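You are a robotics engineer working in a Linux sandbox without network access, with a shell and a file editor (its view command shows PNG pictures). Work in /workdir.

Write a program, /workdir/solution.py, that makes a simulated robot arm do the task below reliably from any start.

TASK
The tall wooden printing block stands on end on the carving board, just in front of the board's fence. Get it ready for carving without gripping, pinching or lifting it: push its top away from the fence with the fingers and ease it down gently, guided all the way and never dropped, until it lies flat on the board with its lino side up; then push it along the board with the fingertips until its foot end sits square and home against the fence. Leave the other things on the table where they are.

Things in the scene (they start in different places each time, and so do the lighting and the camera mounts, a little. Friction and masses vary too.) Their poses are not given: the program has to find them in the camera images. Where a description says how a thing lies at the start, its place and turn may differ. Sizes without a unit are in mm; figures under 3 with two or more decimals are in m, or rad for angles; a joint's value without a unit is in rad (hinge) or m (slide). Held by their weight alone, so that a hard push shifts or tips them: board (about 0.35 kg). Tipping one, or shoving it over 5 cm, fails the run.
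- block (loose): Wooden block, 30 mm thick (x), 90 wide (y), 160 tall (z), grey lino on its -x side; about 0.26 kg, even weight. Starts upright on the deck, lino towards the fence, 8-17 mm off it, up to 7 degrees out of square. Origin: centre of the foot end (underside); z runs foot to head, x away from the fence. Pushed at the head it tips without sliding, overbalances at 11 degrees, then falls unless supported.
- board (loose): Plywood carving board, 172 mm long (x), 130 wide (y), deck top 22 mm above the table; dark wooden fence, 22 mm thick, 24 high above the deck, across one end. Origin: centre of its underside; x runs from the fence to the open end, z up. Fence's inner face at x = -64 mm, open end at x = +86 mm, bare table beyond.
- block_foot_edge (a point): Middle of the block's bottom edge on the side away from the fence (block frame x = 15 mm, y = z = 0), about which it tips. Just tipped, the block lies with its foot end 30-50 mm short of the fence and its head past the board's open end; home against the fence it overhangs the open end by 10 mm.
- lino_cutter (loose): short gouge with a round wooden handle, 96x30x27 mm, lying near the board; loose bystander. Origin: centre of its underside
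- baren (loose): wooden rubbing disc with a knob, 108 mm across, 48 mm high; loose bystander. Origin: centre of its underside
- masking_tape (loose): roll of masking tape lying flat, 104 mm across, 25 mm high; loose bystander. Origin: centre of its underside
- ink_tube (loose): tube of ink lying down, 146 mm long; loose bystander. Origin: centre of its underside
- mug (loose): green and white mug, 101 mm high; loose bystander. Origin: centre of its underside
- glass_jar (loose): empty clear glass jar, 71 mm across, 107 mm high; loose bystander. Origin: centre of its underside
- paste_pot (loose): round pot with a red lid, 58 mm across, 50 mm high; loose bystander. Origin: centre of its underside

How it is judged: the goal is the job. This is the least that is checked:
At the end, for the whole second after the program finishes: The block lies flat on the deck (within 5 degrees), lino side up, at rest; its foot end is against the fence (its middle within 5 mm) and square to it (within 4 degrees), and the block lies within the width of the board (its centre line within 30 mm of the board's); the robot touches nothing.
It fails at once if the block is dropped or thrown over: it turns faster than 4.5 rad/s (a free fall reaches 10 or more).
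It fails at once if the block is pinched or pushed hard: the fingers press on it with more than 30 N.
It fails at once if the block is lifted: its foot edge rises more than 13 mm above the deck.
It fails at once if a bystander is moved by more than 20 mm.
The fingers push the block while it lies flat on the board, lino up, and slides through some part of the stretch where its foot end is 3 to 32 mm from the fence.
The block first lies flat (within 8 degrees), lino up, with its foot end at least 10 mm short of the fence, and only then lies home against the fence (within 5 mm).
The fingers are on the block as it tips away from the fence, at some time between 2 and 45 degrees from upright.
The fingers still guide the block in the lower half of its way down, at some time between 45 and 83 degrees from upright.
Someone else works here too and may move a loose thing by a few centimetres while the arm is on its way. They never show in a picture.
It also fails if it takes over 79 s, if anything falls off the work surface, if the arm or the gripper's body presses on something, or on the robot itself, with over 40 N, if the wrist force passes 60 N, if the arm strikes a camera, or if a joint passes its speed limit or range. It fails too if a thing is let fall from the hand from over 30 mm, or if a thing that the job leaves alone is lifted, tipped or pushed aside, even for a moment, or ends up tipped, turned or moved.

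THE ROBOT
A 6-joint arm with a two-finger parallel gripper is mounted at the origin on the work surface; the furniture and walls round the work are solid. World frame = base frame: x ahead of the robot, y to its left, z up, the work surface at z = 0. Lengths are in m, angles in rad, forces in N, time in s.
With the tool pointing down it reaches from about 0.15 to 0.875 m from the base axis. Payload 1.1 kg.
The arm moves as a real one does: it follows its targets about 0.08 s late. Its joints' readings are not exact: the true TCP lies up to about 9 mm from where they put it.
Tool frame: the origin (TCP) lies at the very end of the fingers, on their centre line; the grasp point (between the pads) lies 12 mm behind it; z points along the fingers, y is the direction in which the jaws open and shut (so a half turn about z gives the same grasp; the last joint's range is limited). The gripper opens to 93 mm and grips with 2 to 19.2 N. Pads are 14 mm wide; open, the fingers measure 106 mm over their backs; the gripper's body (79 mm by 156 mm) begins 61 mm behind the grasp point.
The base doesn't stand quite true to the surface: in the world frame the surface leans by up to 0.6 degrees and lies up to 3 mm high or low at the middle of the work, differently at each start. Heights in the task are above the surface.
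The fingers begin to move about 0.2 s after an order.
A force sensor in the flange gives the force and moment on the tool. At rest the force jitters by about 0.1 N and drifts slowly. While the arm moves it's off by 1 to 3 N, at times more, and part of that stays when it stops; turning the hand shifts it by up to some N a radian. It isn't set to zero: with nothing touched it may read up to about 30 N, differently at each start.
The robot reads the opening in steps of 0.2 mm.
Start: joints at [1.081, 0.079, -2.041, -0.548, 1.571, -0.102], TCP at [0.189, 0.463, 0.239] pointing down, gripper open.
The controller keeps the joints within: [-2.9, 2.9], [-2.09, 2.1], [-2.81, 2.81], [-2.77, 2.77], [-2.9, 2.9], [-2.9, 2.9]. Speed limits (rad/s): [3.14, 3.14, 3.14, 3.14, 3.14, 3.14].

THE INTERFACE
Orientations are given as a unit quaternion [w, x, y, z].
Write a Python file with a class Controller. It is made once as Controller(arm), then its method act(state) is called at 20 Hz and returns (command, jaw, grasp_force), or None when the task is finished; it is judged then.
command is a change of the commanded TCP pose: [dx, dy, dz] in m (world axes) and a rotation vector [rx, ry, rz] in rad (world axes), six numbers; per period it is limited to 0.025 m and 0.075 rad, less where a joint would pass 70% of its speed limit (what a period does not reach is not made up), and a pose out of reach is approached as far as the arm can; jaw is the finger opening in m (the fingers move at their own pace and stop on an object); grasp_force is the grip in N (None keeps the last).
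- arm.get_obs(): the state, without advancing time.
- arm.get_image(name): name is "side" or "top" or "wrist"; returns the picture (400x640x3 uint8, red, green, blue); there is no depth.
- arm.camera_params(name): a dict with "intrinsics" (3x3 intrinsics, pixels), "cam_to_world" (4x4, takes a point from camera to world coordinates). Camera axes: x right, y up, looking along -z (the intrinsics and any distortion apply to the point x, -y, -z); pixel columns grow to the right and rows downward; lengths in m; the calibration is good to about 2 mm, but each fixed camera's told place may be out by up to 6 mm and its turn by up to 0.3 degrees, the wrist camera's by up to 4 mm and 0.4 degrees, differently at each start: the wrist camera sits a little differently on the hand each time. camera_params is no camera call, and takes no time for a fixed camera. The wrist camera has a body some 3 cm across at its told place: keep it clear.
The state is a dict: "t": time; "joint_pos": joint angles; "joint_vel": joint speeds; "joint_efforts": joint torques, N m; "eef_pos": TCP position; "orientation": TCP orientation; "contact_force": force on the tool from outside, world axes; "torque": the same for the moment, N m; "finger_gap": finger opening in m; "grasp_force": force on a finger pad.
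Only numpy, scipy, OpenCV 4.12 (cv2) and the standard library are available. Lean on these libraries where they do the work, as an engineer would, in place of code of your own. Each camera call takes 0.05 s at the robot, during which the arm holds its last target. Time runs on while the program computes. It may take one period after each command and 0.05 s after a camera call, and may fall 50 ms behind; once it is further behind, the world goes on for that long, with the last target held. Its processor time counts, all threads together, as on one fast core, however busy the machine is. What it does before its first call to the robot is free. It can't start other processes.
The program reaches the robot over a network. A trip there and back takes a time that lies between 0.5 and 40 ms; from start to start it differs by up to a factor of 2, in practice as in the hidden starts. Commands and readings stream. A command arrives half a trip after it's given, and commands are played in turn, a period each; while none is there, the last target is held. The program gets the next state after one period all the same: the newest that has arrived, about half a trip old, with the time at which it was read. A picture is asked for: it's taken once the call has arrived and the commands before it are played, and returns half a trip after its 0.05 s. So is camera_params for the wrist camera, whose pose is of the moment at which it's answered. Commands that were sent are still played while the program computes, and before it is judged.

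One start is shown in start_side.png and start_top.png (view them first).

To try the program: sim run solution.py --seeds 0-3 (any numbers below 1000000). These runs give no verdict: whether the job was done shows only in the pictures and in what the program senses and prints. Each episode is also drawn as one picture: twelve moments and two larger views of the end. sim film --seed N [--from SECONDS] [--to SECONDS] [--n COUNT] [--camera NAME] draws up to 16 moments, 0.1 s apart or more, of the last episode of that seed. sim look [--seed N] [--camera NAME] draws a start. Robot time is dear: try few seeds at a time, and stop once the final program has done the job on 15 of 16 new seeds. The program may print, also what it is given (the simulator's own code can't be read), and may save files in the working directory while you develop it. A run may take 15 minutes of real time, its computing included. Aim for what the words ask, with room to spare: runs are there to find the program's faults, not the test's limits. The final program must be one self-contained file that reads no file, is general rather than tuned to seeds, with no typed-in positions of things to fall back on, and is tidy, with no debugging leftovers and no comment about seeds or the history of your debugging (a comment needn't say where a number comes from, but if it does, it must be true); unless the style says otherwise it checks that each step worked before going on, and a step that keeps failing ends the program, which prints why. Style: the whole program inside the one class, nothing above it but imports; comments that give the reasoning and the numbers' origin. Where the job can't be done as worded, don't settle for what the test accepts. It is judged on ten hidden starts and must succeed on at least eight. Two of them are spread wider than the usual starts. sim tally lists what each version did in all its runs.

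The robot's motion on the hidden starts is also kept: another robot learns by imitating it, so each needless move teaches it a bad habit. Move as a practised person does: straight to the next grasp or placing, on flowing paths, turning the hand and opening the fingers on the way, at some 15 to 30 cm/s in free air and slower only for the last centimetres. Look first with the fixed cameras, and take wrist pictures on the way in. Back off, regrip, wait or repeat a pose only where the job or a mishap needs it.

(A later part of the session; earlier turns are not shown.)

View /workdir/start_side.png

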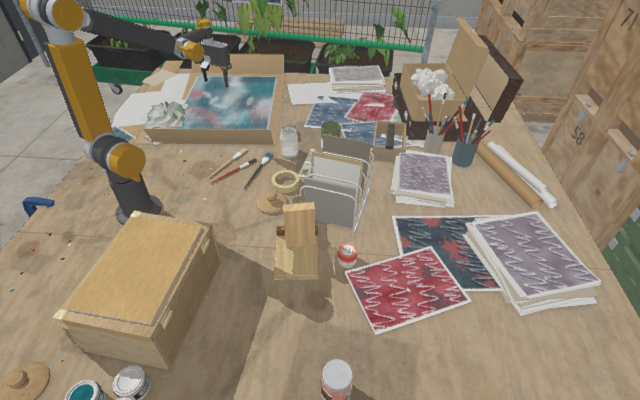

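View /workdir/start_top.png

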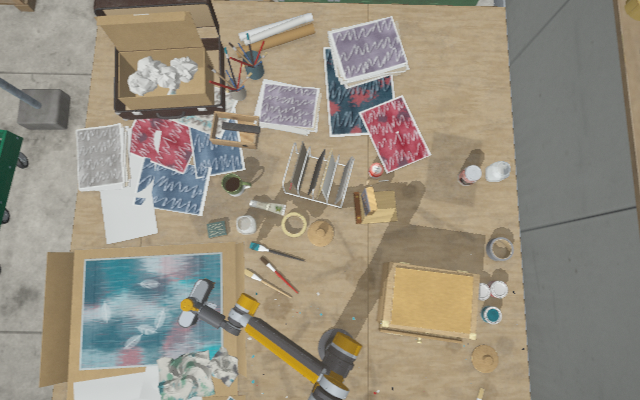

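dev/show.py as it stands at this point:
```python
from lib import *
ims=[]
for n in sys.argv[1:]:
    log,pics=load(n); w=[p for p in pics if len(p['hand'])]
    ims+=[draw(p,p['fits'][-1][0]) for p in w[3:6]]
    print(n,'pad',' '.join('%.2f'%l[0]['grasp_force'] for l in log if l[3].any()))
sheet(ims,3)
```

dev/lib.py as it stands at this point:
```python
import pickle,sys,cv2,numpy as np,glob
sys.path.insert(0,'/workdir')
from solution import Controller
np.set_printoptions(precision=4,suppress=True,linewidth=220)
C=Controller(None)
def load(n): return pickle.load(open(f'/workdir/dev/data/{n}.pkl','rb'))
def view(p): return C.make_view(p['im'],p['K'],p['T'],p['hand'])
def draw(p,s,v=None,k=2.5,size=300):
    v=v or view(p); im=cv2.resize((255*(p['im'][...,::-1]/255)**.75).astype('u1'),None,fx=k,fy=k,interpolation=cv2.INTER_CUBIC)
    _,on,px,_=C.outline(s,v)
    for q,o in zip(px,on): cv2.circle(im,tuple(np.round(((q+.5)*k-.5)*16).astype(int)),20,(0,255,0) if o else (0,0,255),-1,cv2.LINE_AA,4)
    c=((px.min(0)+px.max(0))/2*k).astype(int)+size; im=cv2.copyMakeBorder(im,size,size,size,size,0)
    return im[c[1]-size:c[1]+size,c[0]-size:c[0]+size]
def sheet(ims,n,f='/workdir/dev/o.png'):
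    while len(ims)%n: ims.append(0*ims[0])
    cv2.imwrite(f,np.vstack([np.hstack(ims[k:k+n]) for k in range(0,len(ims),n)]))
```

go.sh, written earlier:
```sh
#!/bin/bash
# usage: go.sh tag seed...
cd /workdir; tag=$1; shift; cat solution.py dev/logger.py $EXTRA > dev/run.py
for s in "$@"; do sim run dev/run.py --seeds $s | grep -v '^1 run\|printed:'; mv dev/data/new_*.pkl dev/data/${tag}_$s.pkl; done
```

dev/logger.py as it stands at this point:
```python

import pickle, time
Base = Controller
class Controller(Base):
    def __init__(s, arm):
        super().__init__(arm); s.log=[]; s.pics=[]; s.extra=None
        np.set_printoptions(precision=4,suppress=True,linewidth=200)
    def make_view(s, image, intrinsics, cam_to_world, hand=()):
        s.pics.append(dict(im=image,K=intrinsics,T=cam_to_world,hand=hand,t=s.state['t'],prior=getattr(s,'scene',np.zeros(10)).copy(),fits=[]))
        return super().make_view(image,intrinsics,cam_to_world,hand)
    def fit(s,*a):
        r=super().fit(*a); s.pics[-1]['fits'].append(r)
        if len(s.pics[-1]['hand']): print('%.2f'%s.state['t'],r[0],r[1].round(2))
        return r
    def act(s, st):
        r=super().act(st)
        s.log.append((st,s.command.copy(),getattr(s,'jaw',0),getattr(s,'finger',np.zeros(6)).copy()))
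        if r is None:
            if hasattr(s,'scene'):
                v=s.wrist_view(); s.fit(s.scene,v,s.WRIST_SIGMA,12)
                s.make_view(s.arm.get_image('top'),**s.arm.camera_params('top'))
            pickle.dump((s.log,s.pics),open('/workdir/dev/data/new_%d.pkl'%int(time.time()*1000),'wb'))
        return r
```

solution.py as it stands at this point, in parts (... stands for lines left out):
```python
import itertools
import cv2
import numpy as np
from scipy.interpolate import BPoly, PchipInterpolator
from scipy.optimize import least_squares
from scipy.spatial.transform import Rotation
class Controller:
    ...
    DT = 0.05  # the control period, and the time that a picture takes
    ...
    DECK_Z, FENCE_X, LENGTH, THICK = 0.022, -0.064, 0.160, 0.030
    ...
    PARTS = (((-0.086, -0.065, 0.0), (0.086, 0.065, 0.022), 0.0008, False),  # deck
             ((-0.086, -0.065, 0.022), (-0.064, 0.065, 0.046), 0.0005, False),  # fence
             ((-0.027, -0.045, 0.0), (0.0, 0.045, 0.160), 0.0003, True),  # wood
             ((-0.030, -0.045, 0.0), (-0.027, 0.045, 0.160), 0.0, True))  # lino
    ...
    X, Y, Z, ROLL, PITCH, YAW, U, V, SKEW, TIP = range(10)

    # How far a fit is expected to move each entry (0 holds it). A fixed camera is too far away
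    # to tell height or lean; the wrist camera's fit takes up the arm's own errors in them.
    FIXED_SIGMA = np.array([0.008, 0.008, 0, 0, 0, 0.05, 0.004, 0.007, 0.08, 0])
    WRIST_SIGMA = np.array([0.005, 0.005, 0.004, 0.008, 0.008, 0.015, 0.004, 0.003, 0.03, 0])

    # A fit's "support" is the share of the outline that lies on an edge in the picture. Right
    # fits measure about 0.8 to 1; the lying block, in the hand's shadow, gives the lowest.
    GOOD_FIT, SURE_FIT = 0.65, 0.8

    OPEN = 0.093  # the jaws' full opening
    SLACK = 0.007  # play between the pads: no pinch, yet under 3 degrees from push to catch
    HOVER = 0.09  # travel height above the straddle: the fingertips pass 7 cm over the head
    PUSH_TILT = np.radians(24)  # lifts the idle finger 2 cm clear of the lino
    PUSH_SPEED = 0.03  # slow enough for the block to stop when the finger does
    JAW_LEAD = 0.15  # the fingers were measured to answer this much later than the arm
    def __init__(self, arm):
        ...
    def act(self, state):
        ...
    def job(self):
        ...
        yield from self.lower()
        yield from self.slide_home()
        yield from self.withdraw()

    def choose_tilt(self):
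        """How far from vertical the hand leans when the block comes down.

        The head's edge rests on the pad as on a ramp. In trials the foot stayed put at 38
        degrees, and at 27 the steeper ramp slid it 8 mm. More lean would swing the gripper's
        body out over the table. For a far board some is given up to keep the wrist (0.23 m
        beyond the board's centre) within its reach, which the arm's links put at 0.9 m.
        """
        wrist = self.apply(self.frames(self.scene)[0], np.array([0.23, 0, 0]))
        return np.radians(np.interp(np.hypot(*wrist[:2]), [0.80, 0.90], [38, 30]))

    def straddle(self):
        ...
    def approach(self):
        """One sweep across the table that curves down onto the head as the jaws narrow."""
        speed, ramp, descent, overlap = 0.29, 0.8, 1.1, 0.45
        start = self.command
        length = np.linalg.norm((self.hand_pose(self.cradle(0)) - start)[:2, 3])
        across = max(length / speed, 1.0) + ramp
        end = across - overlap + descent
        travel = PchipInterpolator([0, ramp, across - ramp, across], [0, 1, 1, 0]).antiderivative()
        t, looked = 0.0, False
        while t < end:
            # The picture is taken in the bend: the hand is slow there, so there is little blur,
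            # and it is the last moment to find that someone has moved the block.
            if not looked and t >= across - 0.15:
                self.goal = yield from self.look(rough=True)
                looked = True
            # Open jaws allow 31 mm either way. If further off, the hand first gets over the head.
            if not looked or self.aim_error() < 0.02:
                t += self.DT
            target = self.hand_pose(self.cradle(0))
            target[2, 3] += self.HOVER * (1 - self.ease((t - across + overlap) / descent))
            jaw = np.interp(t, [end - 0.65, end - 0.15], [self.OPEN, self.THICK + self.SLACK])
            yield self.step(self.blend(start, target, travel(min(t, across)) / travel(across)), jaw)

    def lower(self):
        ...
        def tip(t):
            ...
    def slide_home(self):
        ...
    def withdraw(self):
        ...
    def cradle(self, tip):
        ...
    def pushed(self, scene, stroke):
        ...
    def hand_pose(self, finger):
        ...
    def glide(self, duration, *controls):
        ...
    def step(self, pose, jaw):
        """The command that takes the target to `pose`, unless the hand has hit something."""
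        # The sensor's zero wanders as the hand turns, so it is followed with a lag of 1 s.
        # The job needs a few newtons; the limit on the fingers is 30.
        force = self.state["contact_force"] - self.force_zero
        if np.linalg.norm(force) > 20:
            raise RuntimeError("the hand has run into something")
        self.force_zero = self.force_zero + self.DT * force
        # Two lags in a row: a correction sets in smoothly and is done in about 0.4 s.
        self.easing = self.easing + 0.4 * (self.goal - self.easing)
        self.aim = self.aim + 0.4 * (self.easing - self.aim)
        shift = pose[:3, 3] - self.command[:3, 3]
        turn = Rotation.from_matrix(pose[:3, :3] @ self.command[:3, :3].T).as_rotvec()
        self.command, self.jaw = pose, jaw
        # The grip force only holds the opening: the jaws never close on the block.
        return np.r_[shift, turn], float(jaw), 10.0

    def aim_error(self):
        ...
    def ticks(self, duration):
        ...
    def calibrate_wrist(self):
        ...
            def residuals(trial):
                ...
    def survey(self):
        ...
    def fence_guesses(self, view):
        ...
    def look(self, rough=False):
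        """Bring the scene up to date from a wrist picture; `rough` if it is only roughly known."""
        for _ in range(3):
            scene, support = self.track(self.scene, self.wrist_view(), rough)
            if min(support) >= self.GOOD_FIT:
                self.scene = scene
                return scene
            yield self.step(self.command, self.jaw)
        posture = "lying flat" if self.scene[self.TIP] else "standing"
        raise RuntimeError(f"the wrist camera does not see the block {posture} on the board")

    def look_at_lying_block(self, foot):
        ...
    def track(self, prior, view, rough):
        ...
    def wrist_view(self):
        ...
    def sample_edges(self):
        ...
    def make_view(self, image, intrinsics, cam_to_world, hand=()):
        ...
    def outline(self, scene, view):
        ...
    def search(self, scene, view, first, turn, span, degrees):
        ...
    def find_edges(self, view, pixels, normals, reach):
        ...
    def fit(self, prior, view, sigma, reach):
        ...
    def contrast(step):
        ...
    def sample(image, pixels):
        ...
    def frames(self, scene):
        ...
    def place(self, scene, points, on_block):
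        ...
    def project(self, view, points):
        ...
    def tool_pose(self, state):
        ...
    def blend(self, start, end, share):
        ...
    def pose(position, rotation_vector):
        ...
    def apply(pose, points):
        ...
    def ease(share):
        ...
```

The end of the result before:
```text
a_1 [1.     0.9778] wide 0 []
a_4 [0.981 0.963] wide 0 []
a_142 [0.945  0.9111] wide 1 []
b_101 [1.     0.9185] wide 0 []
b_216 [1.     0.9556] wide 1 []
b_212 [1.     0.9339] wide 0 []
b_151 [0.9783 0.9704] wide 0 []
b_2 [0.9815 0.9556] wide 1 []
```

```bash
cd /workdir/dev; sed -i 's/if len(s.pics\[-1\]\[.hand.\]): print.*//' logger.py; python3 - <<'E'
s=open('logger.py').read()
s=s.replace("    def act(s, st):","    def track(s,*a):\n        n=len(s.pics[-1]['fits']); r=super().track(*a); s.pics[-1]['fits'].append(r); print('%.2f'%s.state['t'],r[0],r[1].round(2),len(s.pics[-1]['fits'])-1); return r\n    def act(s, st):")
open('logger.py','w').write(s)
for i,d in enumerate(['[.045,0,0,0,0,.12,0,0,0,0]','[-.03,.035,0,0,0,-.15,0,0,0,0]','[0,-.045,0,0,0,0,0,0,0,0]']):
    open(f'mv{i}.py','w').write(f"_sv=Controller.survey\nController.survey=lambda s:_sv(s)+np.array({d})\n")
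open('late.py','w').write('''_lk=Controller.look
def look(s,rough=False):
    r=yield from _lk(s,rough)
    if rough and not hasattr(s,'once'):
        s.once=1; r=r+np.array([.022,0,0,0,0,0,0,0,0,0]); s.scene=r
    return r
Controller.look=look
''')
E
./go.sh c 110 103; EXTRA=dev/mv0.py ./go.sh mv 3; EXTRA=dev/mv1.py ./go.sh mv 5; EXTRA=dev/mv2.py ./go.sh mv 6; EXTRA=dev/late.py ./go.sh late 7;  python3 show.py c_110 c_103 mv_3 mv_5 mv_6 late_7 | sed 's/\( 0.00\)\{4,\}/ ... /g'
```

```text
seed 110: ran (13.72 s, 0.08 s of it while the program computed)
  peaks (forces smoothed over 0.04 s; joint_speed as a share of its limit): {'wrist_N': 3.01, 'joint_speed': 0.25}
    3.83 [ 0.663  -0.2488 -0.0092  0.0063  0.0023 -1.2502 -0.0179 -0.0056  0.0983  0.    ] [1.   0.88] 1
    4.72 [ 0.6637 -0.2495 -0.0087  0.0072  0.0019 -1.2501 -0.018  -0.0058  0.1009  0.    ] [0.98 0.95] 1
    8.15 [ 0.6637 -0.2487 -0.007   0.0067 -0.0037 -1.2498 -0.0184 -0.006   0.      1.5708] [0.96 0.74] 1
    10.63 [ 0.6637 -0.2492 -0.0072  0.0056 -0.0029 -1.2489 -0.0504 -0.0056 -0.002   1.5708] [0.98 0.99] 1
    11.37 [ 0.6637 -0.2492 -0.0075  0.0094 -0.0006 -1.2491 -0.0645 -0.0055 -0.0038  1.5708] [0.92 0.97] 1
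seed 110 drawn, picture: /workdir/pics/film_25_110.png
seed 103: ran (13.6 s, 0.08 s of it while the program computed)
  peaks (forces smoothed over 0.04 s; joint_speed as a share of its limit): {'wrist_N': 2.8, 'joint_speed': 0.22}
    3.76 [ 0.6104 -0.2695 -0.0123  0.0008  0.0104 -1.3152 -0.018  -0.0079  0.041   0.    ] [1.  0.9] 1
    4.62 [ 0.6108 -0.2697 -0.012   0.0025  0.0119 -1.3153 -0.0184 -0.008   0.0426  0.    ] [1.   0.88] 1
    8.04 [ 0.6119 -0.2688 -0.0099  0.0055  0.0046 -1.3145 -0.0195 -0.008   0.0004  1.5708] [0.96 0.86] 1
    10.52 [ 0.6115 -0.2687 -0.0106  0.0085  0.0058 -1.3147 -0.0502 -0.0077 -0.0037  1.5708] [0.96 0.99] 1
    11.28 [ 0.6114 -0.2685 -0.0107  0.0094  0.0083 -1.316  -0.0646 -0.0077  0.0004  1.5708] [1.   0.99] 1
seed 103 drawn, picture: /workdir/pics/film_26_103.png
seed 3: ran (13.16 s, 0.19 s of it while the program computed)
  peaks (forces smoothed over 0.04 s; joint_speed as a share of its limit): {'wrist_N': 2.99, 'joint_speed': 0.21}
    3.35 [ 0.5101 -0.1477 -0.0115  0.0084  0.0067 -1.5116 -0.0253 -0.0035 -0.0761  0.    ] [0.91 0.88] 6
    4.43 [ 0.5103 -0.1472 -0.0108  0.0089  0.0086 -1.5078 -0.0253 -0.0032 -0.0796  0.    ] [0.98 0.89] 1
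    7.85 [ 0.5114 -0.147  -0.0085  0.0102  0.0012 -1.5049 -0.027  -0.0027 -0.0244  1.5708] [0.96 0.85] 1
    10.07 [ 0.5112 -0.1466 -0.0094  0.0156  0.0035 -1.5058 -0.0502 -0.0036  0.0007  1.5708] [0.99 0.92] 1
    10.84 [ 0.5111 -0.1464 -0.0097  0.016   0.0057 -1.5062 -0.0647 -0.0035  0.0003  1.5708] [0.97 0.95] 1
seed 3 drawn, picture: /workdir/pics/film_27_3.png
seed 5: ran (13.17 s, 0.22 s of it while the program computed)
  peaks (forces smoothed over 0.04 s; joint_speed as a share of its limit): {'wrist_N': 3.09, 'joint_speed': 0.21}
    3.42 [ 0.616  -0.1865 -0.0127  0.0055  0.0099 -1.718  -0.0248 -0.0037 -0.1055  0.    ] [1. 1.] 6
    4.50 [ 0.6165 -0.1868 -0.0117  0.0112  0.0151 -1.7189 -0.0257 -0.0048 -0.1072  0.    ] [0.99 0.91] 1
    7.92 [ 0.6175 -0.1856 -0.0098  0.0136  0.0103 -1.7172 -0.0277 -0.0039 -0.0224  1.5708] [0.89 0.88] 1
    10.09 [ 0.6172 -0.1857 -0.0107  0.018   0.0099 -1.7169 -0.0506 -0.0044 -0.0052  1.5708] [0.96 0.99] 1
    10.86 [ 0.6174 -0.1854 -0.0109  0.0209  0.0096 -1.7164 -0.0647 -0.0045 -0.0004  1.5708] [0.97 0.99] 1
seed 5 drawn, picture: /workdir/pics/film_28_5.png
seed 6: ran (13.75 s, 0.2 s of it while the program computed)
  peaks (forces smoothed over 0.04 s; joint_speed as a share of its limit): {'wrist_N': 3.24, 'joint_speed': 0.24}
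    3.58 [ 0.4809 -0.1936 -0.0049  0.0008  0.0185 -1.6538 -0.016   0.0026 -0.0351  0.    ] [0.99 0.96] 6
    4.73 [ 0.4816 -0.1942 -0.0045  0.0081  0.025  -1.6531 -0.017   0.0015 -0.0375  0.    ] [0.96 0.98] 1
    8.15 [ 0.4831 -0.1939 -0.002   0.0106  0.0128 -1.6519 -0.0187  0.0014 -0.0183  1.5708] [0.96 0.79] 1
    10.62 [ 0.4829 -0.1938 -0.0029  0.0142  0.013  -1.6505 -0.0498  0.0009 -0.0023  1.5708] [0.96 0.95] 1
    11.43 [ 0.483  -0.1938 -0.003   0.0177  0.0128 -1.65   -0.0653  0.0009 -0.0011  1.5708] [0.97 0.97] 1
seed 6 drawn, picture: /workdir/pics/film_29_6.png
seed 7: ran (16.98 s, 0.19 s of it while the program computed)
  peaks (forces smoothed over 0.04 s; joint_speed as a share of its limit): {'wrist_N': 3.05, 'joint_speed': 0.2}
    3.67 [ 0.6488 -0.1901 -0.0095  0.0052  0.0153 -1.2926 -0.0211  0.007   0.0597  0.    ] [0.99 0.94] 1
    4.53 [ 0.6497 -0.1903 -0.0089  0.0135  0.0178 -1.2964 -0.0213  0.0068  0.0702  0.    ] [0.98 1.  ] 6
    7.24 [ 0.6489 -0.1902 -0.0098  0.0043  0.015  -1.2929 -0.0215  0.0071  0.0621  0.    ] [1.   0.96] 1
    8.16 [ 0.6495 -0.1901 -0.0094  0.0053  0.0147 -1.2937 -0.0214  0.007   0.0595  0.    ] [1.   0.95] 1
    11.53 [ 0.6505 -0.1895 -0.0075  0.007   0.0069 -1.2958 -0.0228  0.0068  0.0057  1.5708] [0.84 0.8 ] 1
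    13.85 [ 0.6504 -0.1896 -0.0085  0.021   0.0061 -1.295  -0.0506  0.0069 -0.0042  1.5708] [0.83 1.  ] 1
    14.67 [ 0.6503 -0.1891 -0.0089  0.0235  0.0068 -1.2945 -0.0652  0.0067 -0.0029  1.5708] [0.88 1.  ] 1
seed 7 drawn, picture: /workdir/pics/film_30_7.png
c_110 pad ...  0.09 0.08 0.07 0.06 0.05 0.05 0.04 0.04 0.03 0.03 0.02 ...  0.05 0.08 0.09 0.10 0.11 0.12 0.13 0.15 0.16 0.18 0.20 0.21 0.23 0.25 0.27 0.28 0.30 0.31 0.33 0.34 0.35 0.37 0.37 0.38 0.39 0.40 0.41 0.42 0.42 0.42 0.42 0.43 0.44 0.44 0.45 0.45 0.46 0.43 ...  0.58 0.68 0.67 0.68 0.67 0.66 0.65 0.64 0.62 0.61 0.59 0.56 0.54 0.52 0.49 0.46 0.43 0.43 0.43 0.42 0.40 0.45 0.60 0.54 0.50 0.47 0.46 0.45 0.43 0.42 0.42 0.43 0.95 1.40 1.41 1.34 0.72 ... 
c_103 pad ...  0.07 0.07 0.07 0.06 0.05 0.05 0.04 0.03 0.03 0.02 0.02 0.01 ...  0.11 0.07 0.08 0.09 0.10 0.11 0.12 0.13 0.14 0.16 0.17 0.19 0.21 0.23 0.24 0.26 0.28 0.29 0.31 0.32 0.33 0.34 0.35 0.36 0.37 0.39 0.38 0.39 0.39 0.40 0.40 0.41 0.41 0.42 0.42 0.41 0.42 0.41 0.41 ...  0.41 0.61 0.62 0.62 0.61 0.59 0.58 0.56 0.54 0.52 0.49 0.47 0.44 0.42 0.42 0.42 0.42 0.42 0.42 0.42 0.42 0.40 0.46 0.53 0.48 0.45 0.44 0.42 0.41 0.41 0.42 0.41 0.41 0.42 1.30 1.33 1.26 1.19 0.39 ... 
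mv_3 pad ...  0.08 0.09 0.08 0.07 0.06 0.06 0.05 0.04 0.03 0.03 0.02 0.01 ...  0.08 0.08 0.09 0.10 0.11 0.12 0.13 0.15 0.17 0.18 0.20 0.22 0.24 0.26 0.28 0.30 0.32 0.34 0.35 0.37 0.38 0.39 0.40 0.41 0.42 0.43 0.48 0.44 0.45 0.45 0.46 0.46 0.46 0.47 0.47 0.47 0.48 0.52 0.61 ...  0.56 0.65 0.68 0.69 0.67 0.65 0.63 0.60 0.57 0.54 0.51 0.50 0.49 0.49 0.49 0.49 0.48 0.53 0.51 0.48 0.49 0.49 0.48 0.48 0.48 0.49 0.48 0.48 0.50 1.24 1.39 1.37 1.37 0.81 ... 
mv_5 pad ...  0.14 0.14 0.11 0.10 0.09 0.08 0.07 0.06 0.05 0.04 0.02 0.01 ...  0.12 0.12 0.12 0.14 0.15 0.17 0.19 0.21 0.23 0.25 0.28 0.31 0.34 0.37 0.40 0.43 0.45 0.48 0.50 0.52 0.54 0.56 0.57 0.59 0.61 0.62 0.63 0.64 0.66 0.65 0.66 0.67 0.67 0.67 0.68 0.68 0.69 0.70 ...  0.79 0.89 0.90 0.89 0.88 0.87 0.85 0.83 0.81 0.79 0.77 0.74 0.72 0.69 0.66 0.59 0.65 0.64 0.63 0.62 0.62 0.62 0.63 0.63 0.63 0.62 0.62 0.62 1.49 1.42 1.36 1.37 0.91 ... 
mv_6 pad ...  0.11 0.13 0.12 0.11 0.10 0.08 0.07 0.06 0.05 0.04 0.03 0.01 0.01 ...  0.07 0.12 0.14 0.15 0.17 0.19 0.21 0.23 0.25 0.28 0.31 0.34 0.37 0.40 0.43 0.46 0.49 0.52 0.55 0.57 0.59 0.61 0.63 0.65 0.66 0.65 0.68 0.70 0.70 0.71 0.72 0.73 0.73 0.74 0.74 0.75 0.75 0.74 ...  1.02 0.82 0.90 0.90 0.89 0.87 0.85 0.83 0.81 0.79 0.76 0.73 0.70 0.67 0.68 0.68 0.68 0.67 0.68 0.67 0.68 0.64 0.71 0.69 0.67 0.67 0.67 0.67 0.67 0.67 0.66 0.67 0.68 0.67 0.80 1.36 1.40 1.35 1.36 0.71 ... 
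late_7 pad ...  0.07 0.08 0.07 0.06 0.06 0.05 0.04 0.04 0.03 0.02 0.02 0.01 ...  0.03 0.07 0.08 0.09 0.09 0.11 0.12 0.13 0.14 0.16 0.17 0.19 0.21 0.22 0.24 0.26 0.28 0.29 0.30 0.32 0.33 0.34 0.35 0.36 0.35 0.37 0.38 0.38 0.39 0.39 0.40 0.41 0.42 0.41 0.41 0.41 0.41 0.40 0.41 ...  0.83 0.65 0.71 0.70 0.69 0.68 0.67 0.66 0.64 0.62 0.61 0.58 0.56 0.54 0.51 0.49 0.46 0.43 0.42 0.46 0.52 0.48 0.44 0.43 0.43 0.43 0.43 0.43 0.45 0.44 0.44 0.44 1.07 1.43 1.44 1.37 0.64 ...
```

```bash
cd /workdir/dev; python3 - <<'E'
from lib import *
ims=[]
for n,i in (('c_110',2),('mv_6',2),('late_7',4)):
    w=[p for p in load(n)[1] if len(p['hand'])]; ims.append(draw(w[i],w[i]['fits'][-1][0],k=2.2,size=350))
im=np.full((520,2100,3),255,'u1')
for n,col in (('c_103',(0,0,255)),('mv_6',(255,0,0))):
    log,_=load(n); t=np.array([l[0]['t'] for l in log]); p=np.array([l[0]['eef_pos'] for l in log]); v=np.linalg.norm(np.diff(p,axis=0),axis=1)/np.maximum(np.diff(t),1e-3)
    cv2.polylines(im,[np.c_[t[1:]*160,510-v*1600].astype(int)],False,col,2)
for k in range(4): cv2.line(im,(0,510-160*k),(2100,510-160*k),(180,180,180))
cv2.imwrite('o.png',np.vstack([np.hstack(ims),im]))
E
cd ..; sim film --seed 103 --from 4.2 --to 12 --n 16 --camera wrist
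```

View /workdir/dev/o.png

View /workdir/pics/part_2_103.png

```text
picture: /workdir/pics/part_2_103.png
```

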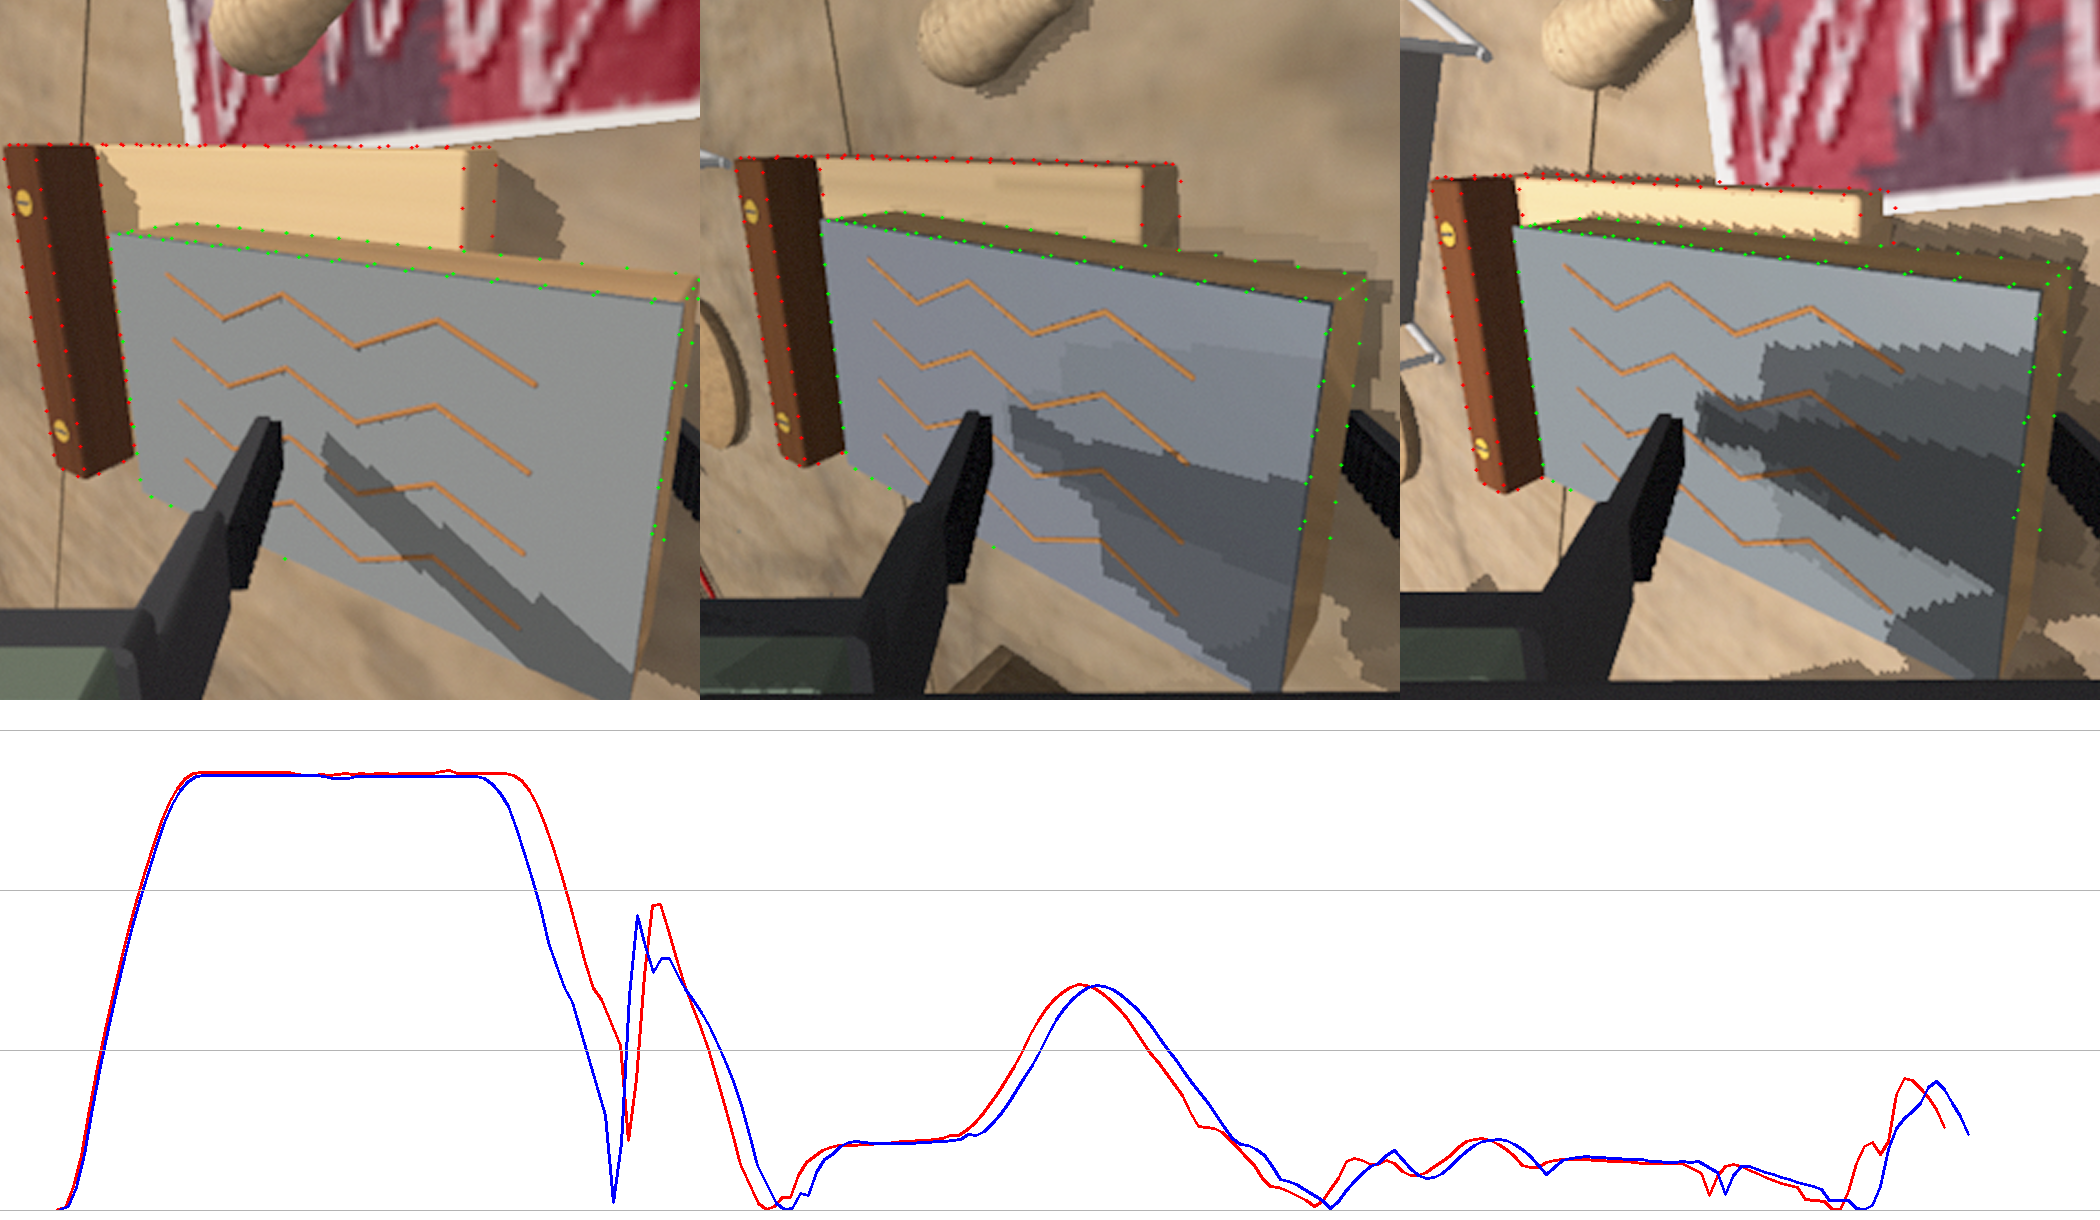

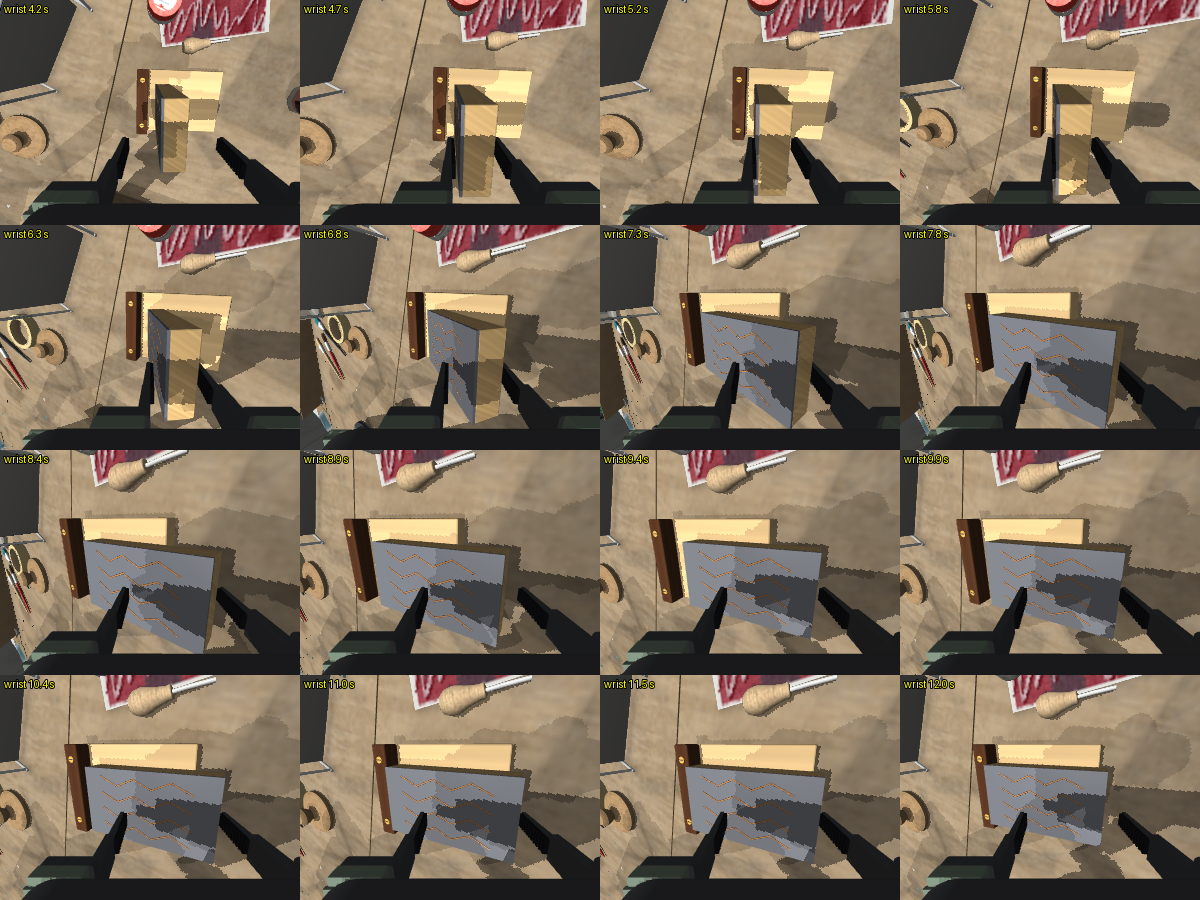

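```bash
cd /workdir; python3 - <<'E'
s=open('solution.py').read()
def rep(a,b):
    global s
    assert s.count(a)==1,a
    s=s.replace(a,b)
rep('''    # fits measure about 0.8 to 1; the lying block, in the hand's shadow, gives the lowest.
    GOOD_FIT, SURE_FIT = 0.65, 0.8''','''    # fits were measured at over 0.8 for the standing block and over 0.7 for the lying one, whose
    # wood hardly shows against the deck. Less calls for a wider search; a poor fit is refused.
    POOR_FIT, GOOD_FIT, SURE_FIT = 0.55, 0.65, 0.8''')
rep("if min(support) >= self.GOOD_FIT:","if min(support) > self.POOR_FIT:")
rep('''In trials the foot stayed put at 38
        degrees, and at 27 the steeper ramp slid it 8 mm. More lean would swing the gripper's
        body out over the table. For a far board some is given up to keep the wrist (0.23 m
        beyond the board's centre) within its reach, which the arm's links put at 0.9 m.''','''The foot was measured to stay within 2 mm
        at 38 degrees; at 27 the steeper ramp slid it by 1 cm. More lean would swing the gripper's
        body further out, low over the table. For a far board some is given up to keep the wrist
        (0.23 m beyond the board's centre) within its reach, which the arm's links put at 0.9 m.''')
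rep("0.29, 0.8, 1.1, 0.45","0.29, 0.8, 1.2, 0.45  # m/s, then times; the last two make the bend")
rep("is done in about 0.4 s","is done in about 0.5 s")
rep("self.easing + 0.4 *","self.easing + 0.33 *"); rep("self.aim + 0.4 *","self.aim + 0.33 *")
rep('''4 degrees
                return
''','''4 degrees
                print(f"Home: {1000 * gap:.1f} mm from the fence, {skew:.1f} degrees out of square")
                return
''')
rep("[end - 0.65, end - 0.15]","[end - 0.7, end - 0.2]")
rep("            jaw = np.interp(t,","            # The jaws run about 0.3 s behind their orders, so they are narrow as the hand arrives.\n            jaw = np.interp(t,")
open('solution.py','w').write(s)
E
sim run solution.py --seeds 5000-5007
```

```text
seed 5000: ran (12.99 s, 0.11 s of it while the program computed)
  peaks (forces smoothed over 0.04 s; joint_speed as a share of its limit): {'wrist_N': 3.57, 'joint_speed': 0.21}
  printed:
    Home: -0.9 mm from the fence, -0.0 degrees out of square
seed 5001: ran (12.94 s, 0.1 s of it while the program computed)
  peaks (forces smoothed over 0.04 s; joint_speed as a share of its limit): {'wrist_N': 2.94, 'joint_speed': 0.23}
  printed:
    Home: -0.8 mm from the fence, -0.1 degrees out of square
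seed 5002: ran (13.42 s, 0.15 s of it while the program computed)
  peaks (forces smoothed over 0.04 s; joint_speed as a share of its limit): {'wrist_N': 2.75, 'joint_speed': 0.21}
  printed:
    Home: -0.7 mm from the fence, -0.1 degrees out of square
seed 5003: ran (13.54 s, 0.11 s of it while the program computed)
  peaks (forces smoothed over 0.04 s; joint_speed as a share of its limit): {'wrist_N': 3.44, 'joint_speed': 0.23}
  printed:
    Home: -0.8 mm from the fence, -0.1 degrees out of square
seed 5004: ran (12.9 s, 0.07 s of it while the program computed)
  peaks (forces smoothed over 0.04 s; joint_speed as a share of its limit): {'wrist_N': 2.75, 'joint_speed': 0.25}
  printed:
    Home: -0.5 mm from the fence, -0.0 degrees out of square
seed 5005: ran (12.91 s, 0.1 s of it while the program computed)
  peaks (forces smoothed over 0.04 s; joint_speed as a share of its limit): {'wrist_N': 2.99, 'joint_speed': 0.23}
  printed:
    Home: -0.8 mm from the fence, -0.0 degrees out of square
seed 5006: ran (13.08 s, 0.09 s of it while the program computed)
  peaks (forces smoothed over 0.04 s; joint_speed as a share of its limit): {'wrist_N': 3.82, 'joint_speed': 0.23}
  printed:
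    Home: -1.2 mm from the fence, 0.0 degrees out of square
seed 5007: ran (13.34 s, 0.1 s of it while the program computed)
  peaks (forces smoothed over 0.04 s; joint_speed as a share of its limit): {'wrist_N': 2.71, 'joint_speed': 0.21}
  printed:
    Home: -0.9 mm from the fence, -0.1 degrees out of square
seed 5000 drawn, picture: /workdir/pics/film_38_5000.png
seed 5001 drawn, picture: /workdir/pics/film_38_5001.png
seed 5002 drawn, picture: /workdir/pics/film_38_5002.png
seed 5003 drawn, picture: /workdir/pics/film_38_5003.png
seed 5004 drawn, picture: /workdir/pics/film_38_5004.png
seed 5005 drawn, picture: /workdir/pics/film_38_5005.png
seed 5006 drawn, picture: /workdir/pics/film_38_5006.png
seed 5007 drawn, picture: /workdir/pics/film_38_5007.png
8 run
```

```bash
cd /workdir; sim run solution.py --seeds 5008-5015 | grep -v 'drawn\|printed'; python3 - <<'E'
import cv2,glob,numpy as np
F=[sorted(glob.glob(f'pics/film_*_{s}.png'))[-1] for s in range(5000,5016)]; ims=[cv2.imread(f) for f in F]
w=[im[775:1075,100:500] for im in ims]
cv2.imwrite('dev/o.png',np.vstack([np.hstack(w[k:k+4]) for k in range(0,16,4)]))
t=[cv2.resize(np.hstack([im[40:200,100:220],im[490:650,1000:1120]]),None,fx=2,fy=2,interpolation=cv2.INTER_CUBIC) for im in ims]
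cv2.imwrite('dev/o2.png',np.vstack([np.hstack(t[k:k+4]) for k in range(0,16,4)]))
E
sim tally | tail -8
```

View /workdir/dev/o.png

View /workdir/dev/o2.png

```text
seed 5008: ran (13.09 s, 0.08 s of it while the program computed)
  peaks (forces smoothed over 0.04 s; joint_speed as a share of its limit): {'wrist_N': 2.29, 'joint_speed': 0.21}
    Home: -0.8 mm from the fence, -0.1 degrees out of square
seed 5009: ran (13.17 s, 0.1 s of it while the program computed)
  peaks (forces smoothed over 0.04 s; joint_speed as a share of its limit): {'wrist_N': 3.2, 'joint_speed': 0.23}
    Home: -0.8 mm from the fence, -0.1 degrees out of square
seed 5010: ran (13.56 s, 0.11 s of it while the program computed)
  peaks (forces smoothed over 0.04 s; joint_speed as a share of its limit): {'wrist_N': 3.36, 'joint_speed': 0.23}
    Home: -1.1 mm from the fence, -0.1 degrees out of square
seed 5011: ran (13.48 s, 0.1 s of it while the program computed)
  peaks (forces smoothed over 0.04 s; joint_speed as a share of its limit): {'wrist_N': 3.07, 'joint_speed': 0.22}
    Home: -0.9 mm from the fence, -0.2 degrees out of square
seed 5012: ran (12.85 s, 0.1 s of it while the program computed)
  peaks (forces smoothed over 0.04 s; joint_speed as a share of its limit): {'wrist_N': 2.84, 'joint_speed': 0.2}
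    Home: -0.9 mm from the fence, 0.0 degrees out of square
seed 5013: ran (13.08 s, 0.07 s of it while the program computed)
  peaks (forces smoothed over 0.04 s; joint_speed as a share of its limit): {'wrist_N': 3.43, 'joint_speed': 0.21}
    Home: -0.6 mm from the fence, -0.1 degrees out of square
seed 5014: ran (13.2 s, 0.07 s of it while the program computed)
  peaks (forces smoothed over 0.04 s; joint_speed as a share of its limit): {'wrist_N': 2.68, 'joint_speed': 0.23}
    Home: -0.6 mm from the fence, -0.0 degrees out of square
seed 5015: ran (13.25 s, 0.16 s of it while the program computed)
  peaks (forces smoothed over 0.04 s; joint_speed as a share of its limit): {'wrist_N': 3.21, 'joint_speed': 0.24}
    Home: -0.9 mm from the fence, -0.1 degrees out of square
8 run
version 5, dev/run.py: 5 runs, on seeds 2,101,151,212,216; peak wrist force 4 N, highest fall 0 mm, largest shift of a thing to be left alone 0 mm
version 6, dev/run.py: 1 runs, on seeds 142; peak wrist force 5 N, highest fall 0 mm, largest shift of a thing to be left alone 0 mm
version 7, dev/run.py: 2 runs, on seeds 103,110; peak wrist force 3 N, highest fall 0 mm, largest shift of a thing to be left alone 0 mm
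version 8, dev/run.py: 1 runs, on seeds 3; peak wrist force 3 N, highest fall 0 mm, largest shift of a thing to be left alone 0 mm
version 9, dev/run.py: 1 runs, on seeds 5; peak wrist force 3 N, highest fall 0 mm, largest shift of a thing to be left alone 0 mm
version 10, dev/run.py: 1 runs, on seeds 6; peak wrist force 3 N, highest fall 0 mm, largest shift of a thing to be left alone 0 mm
version 11, dev/run.py: 1 runs, on seeds 7; peak wrist force 3 N, highest fall 0 mm, largest shift of a thing to be left alone 0 mm
version 12, solution.py as it stands: 16 runs, on seeds 5000-5015; peak wrist force 4 N, highest fall 0 mm, largest shift of a thing to be left alone 0 mm
```

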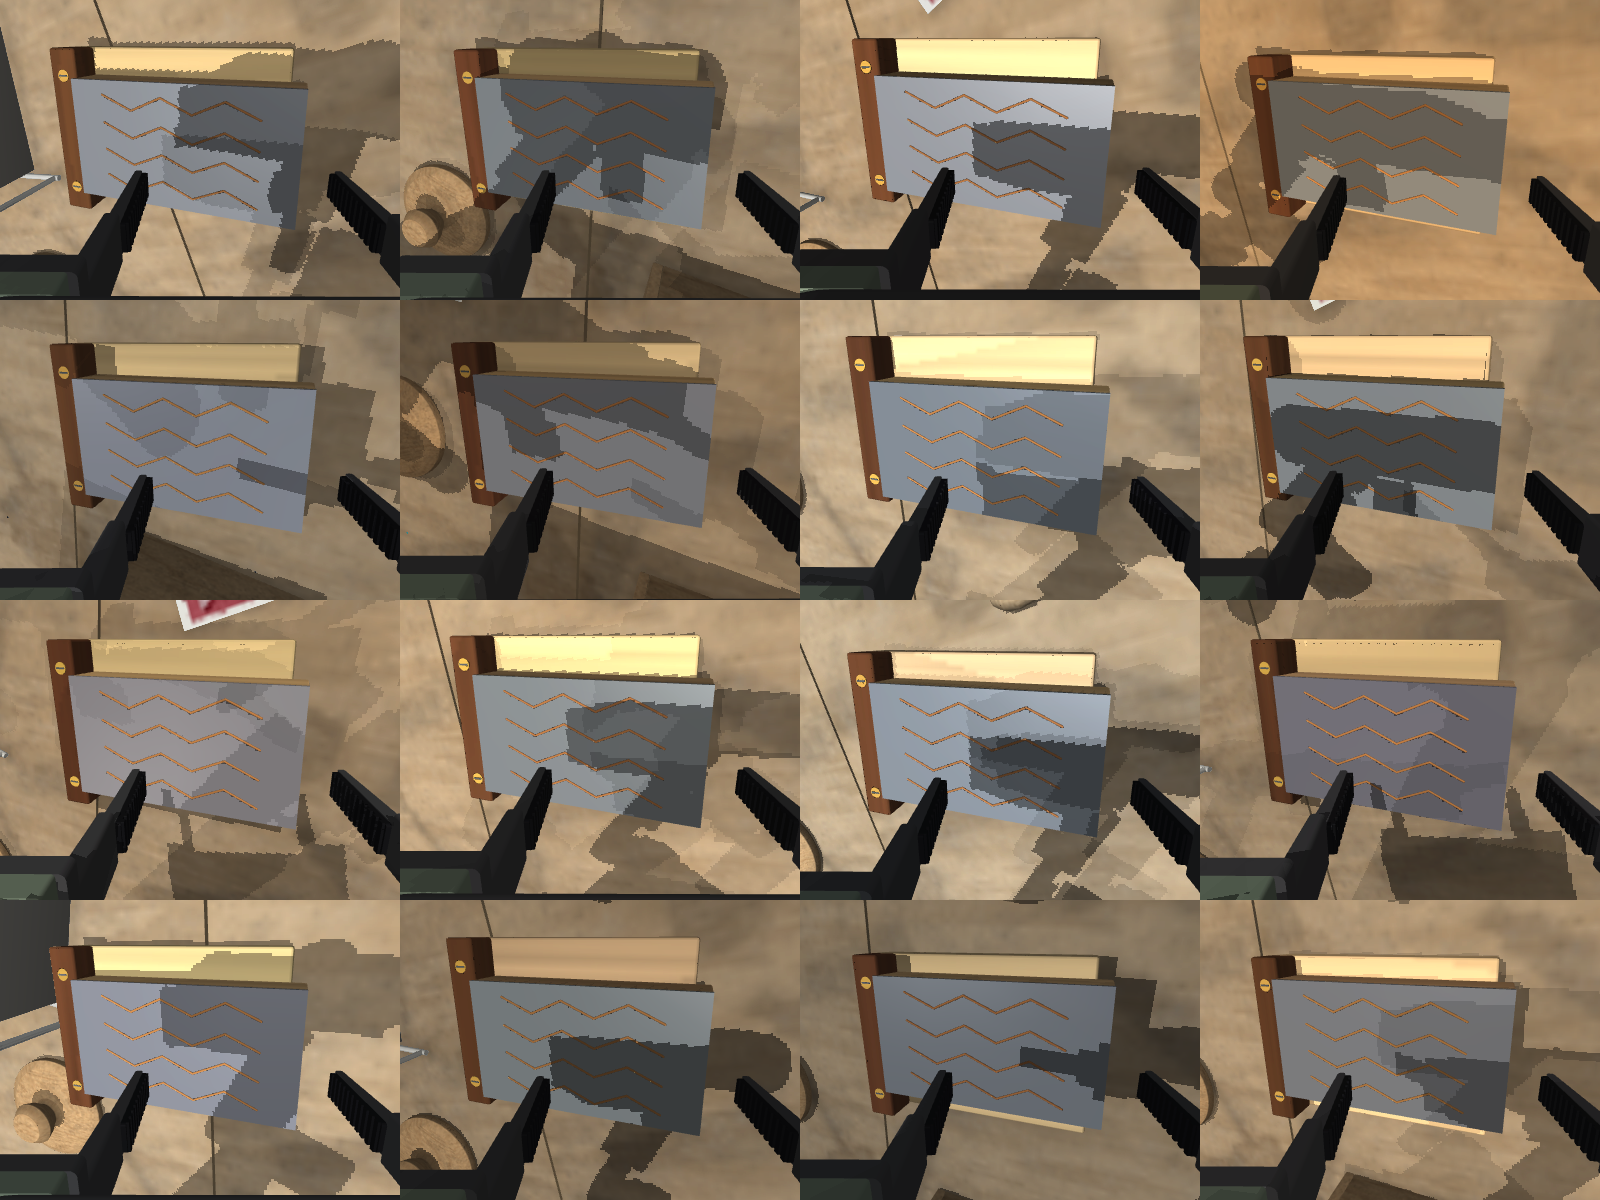

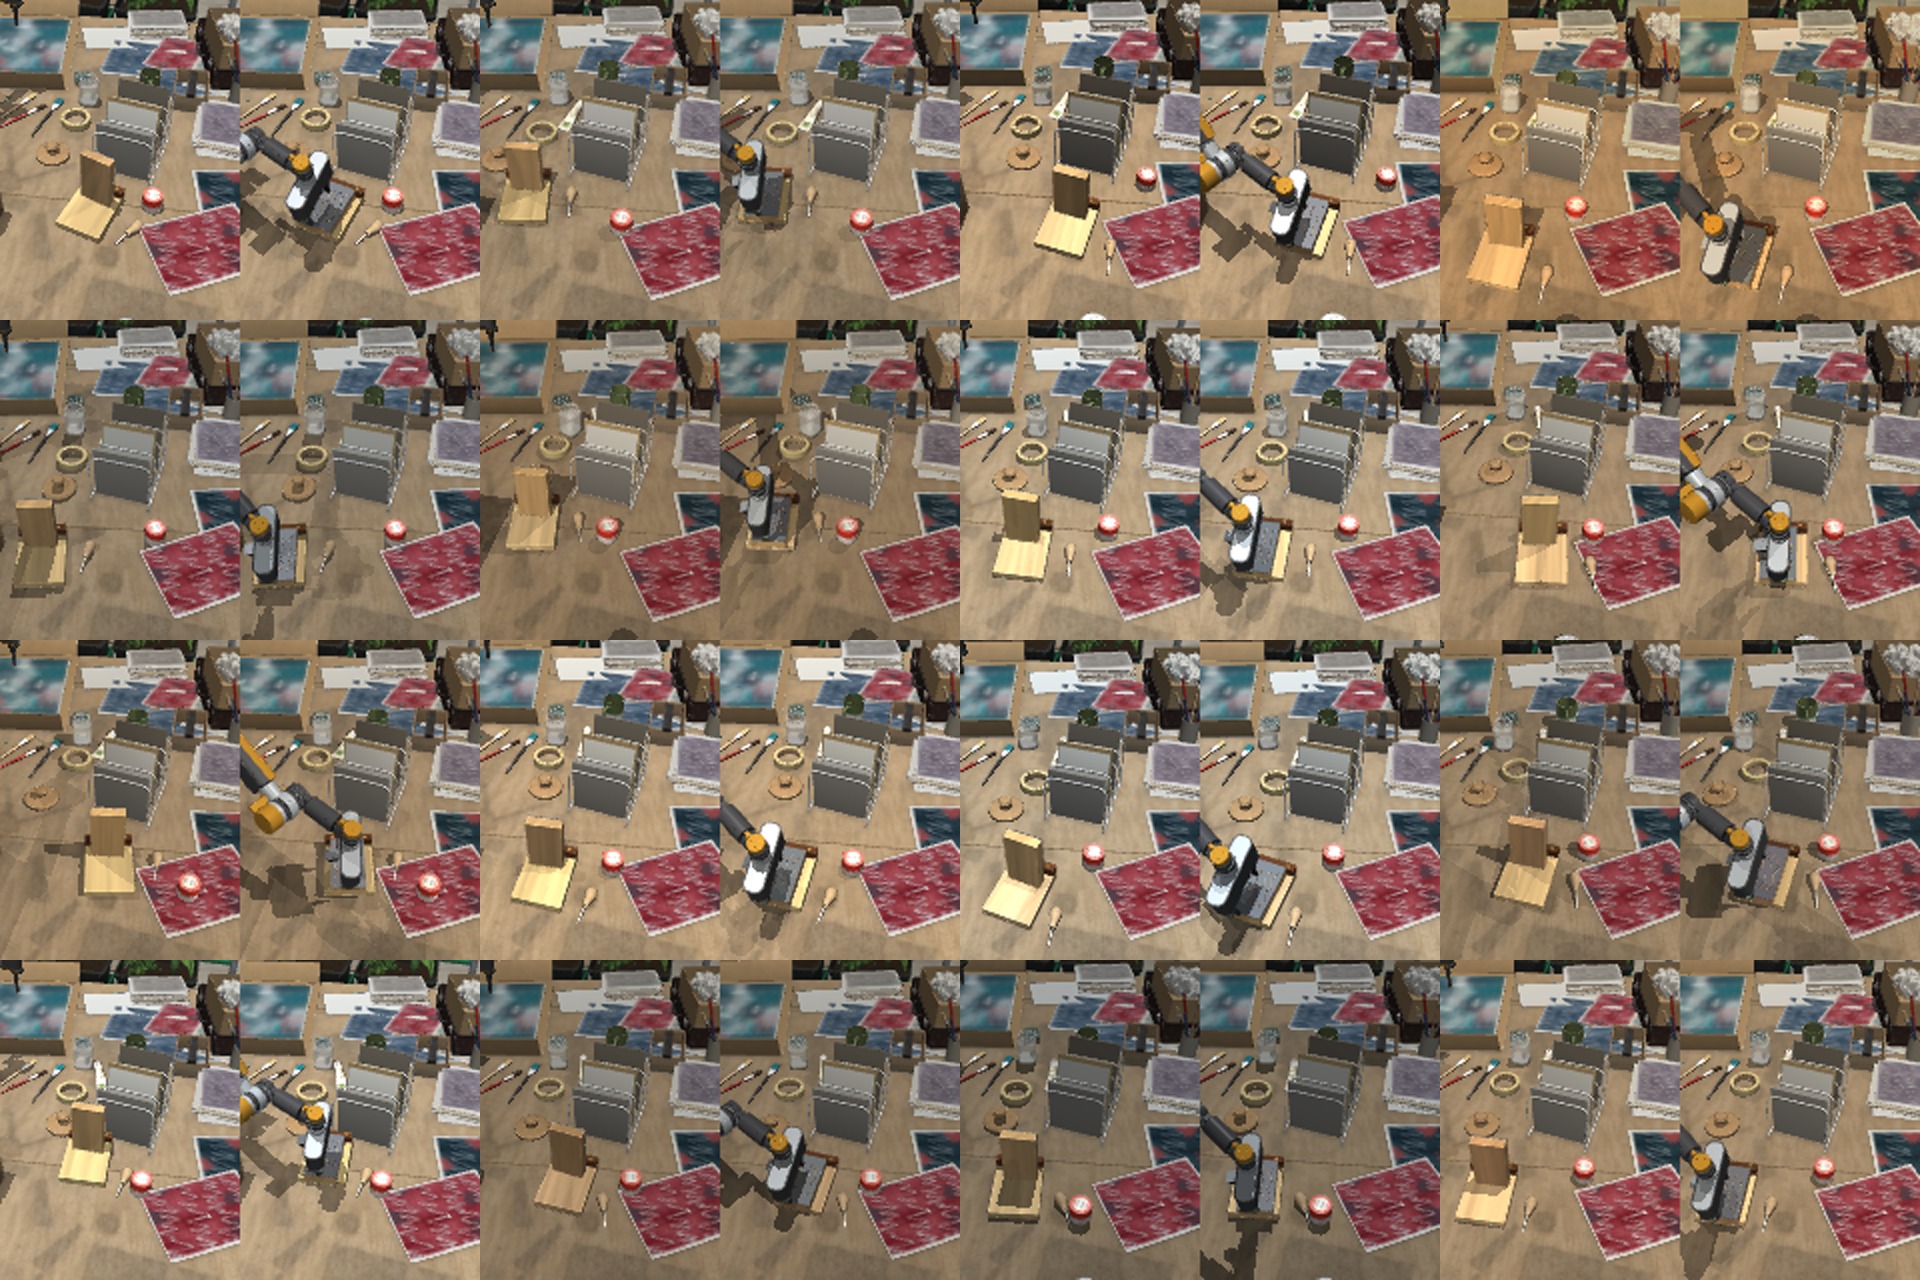

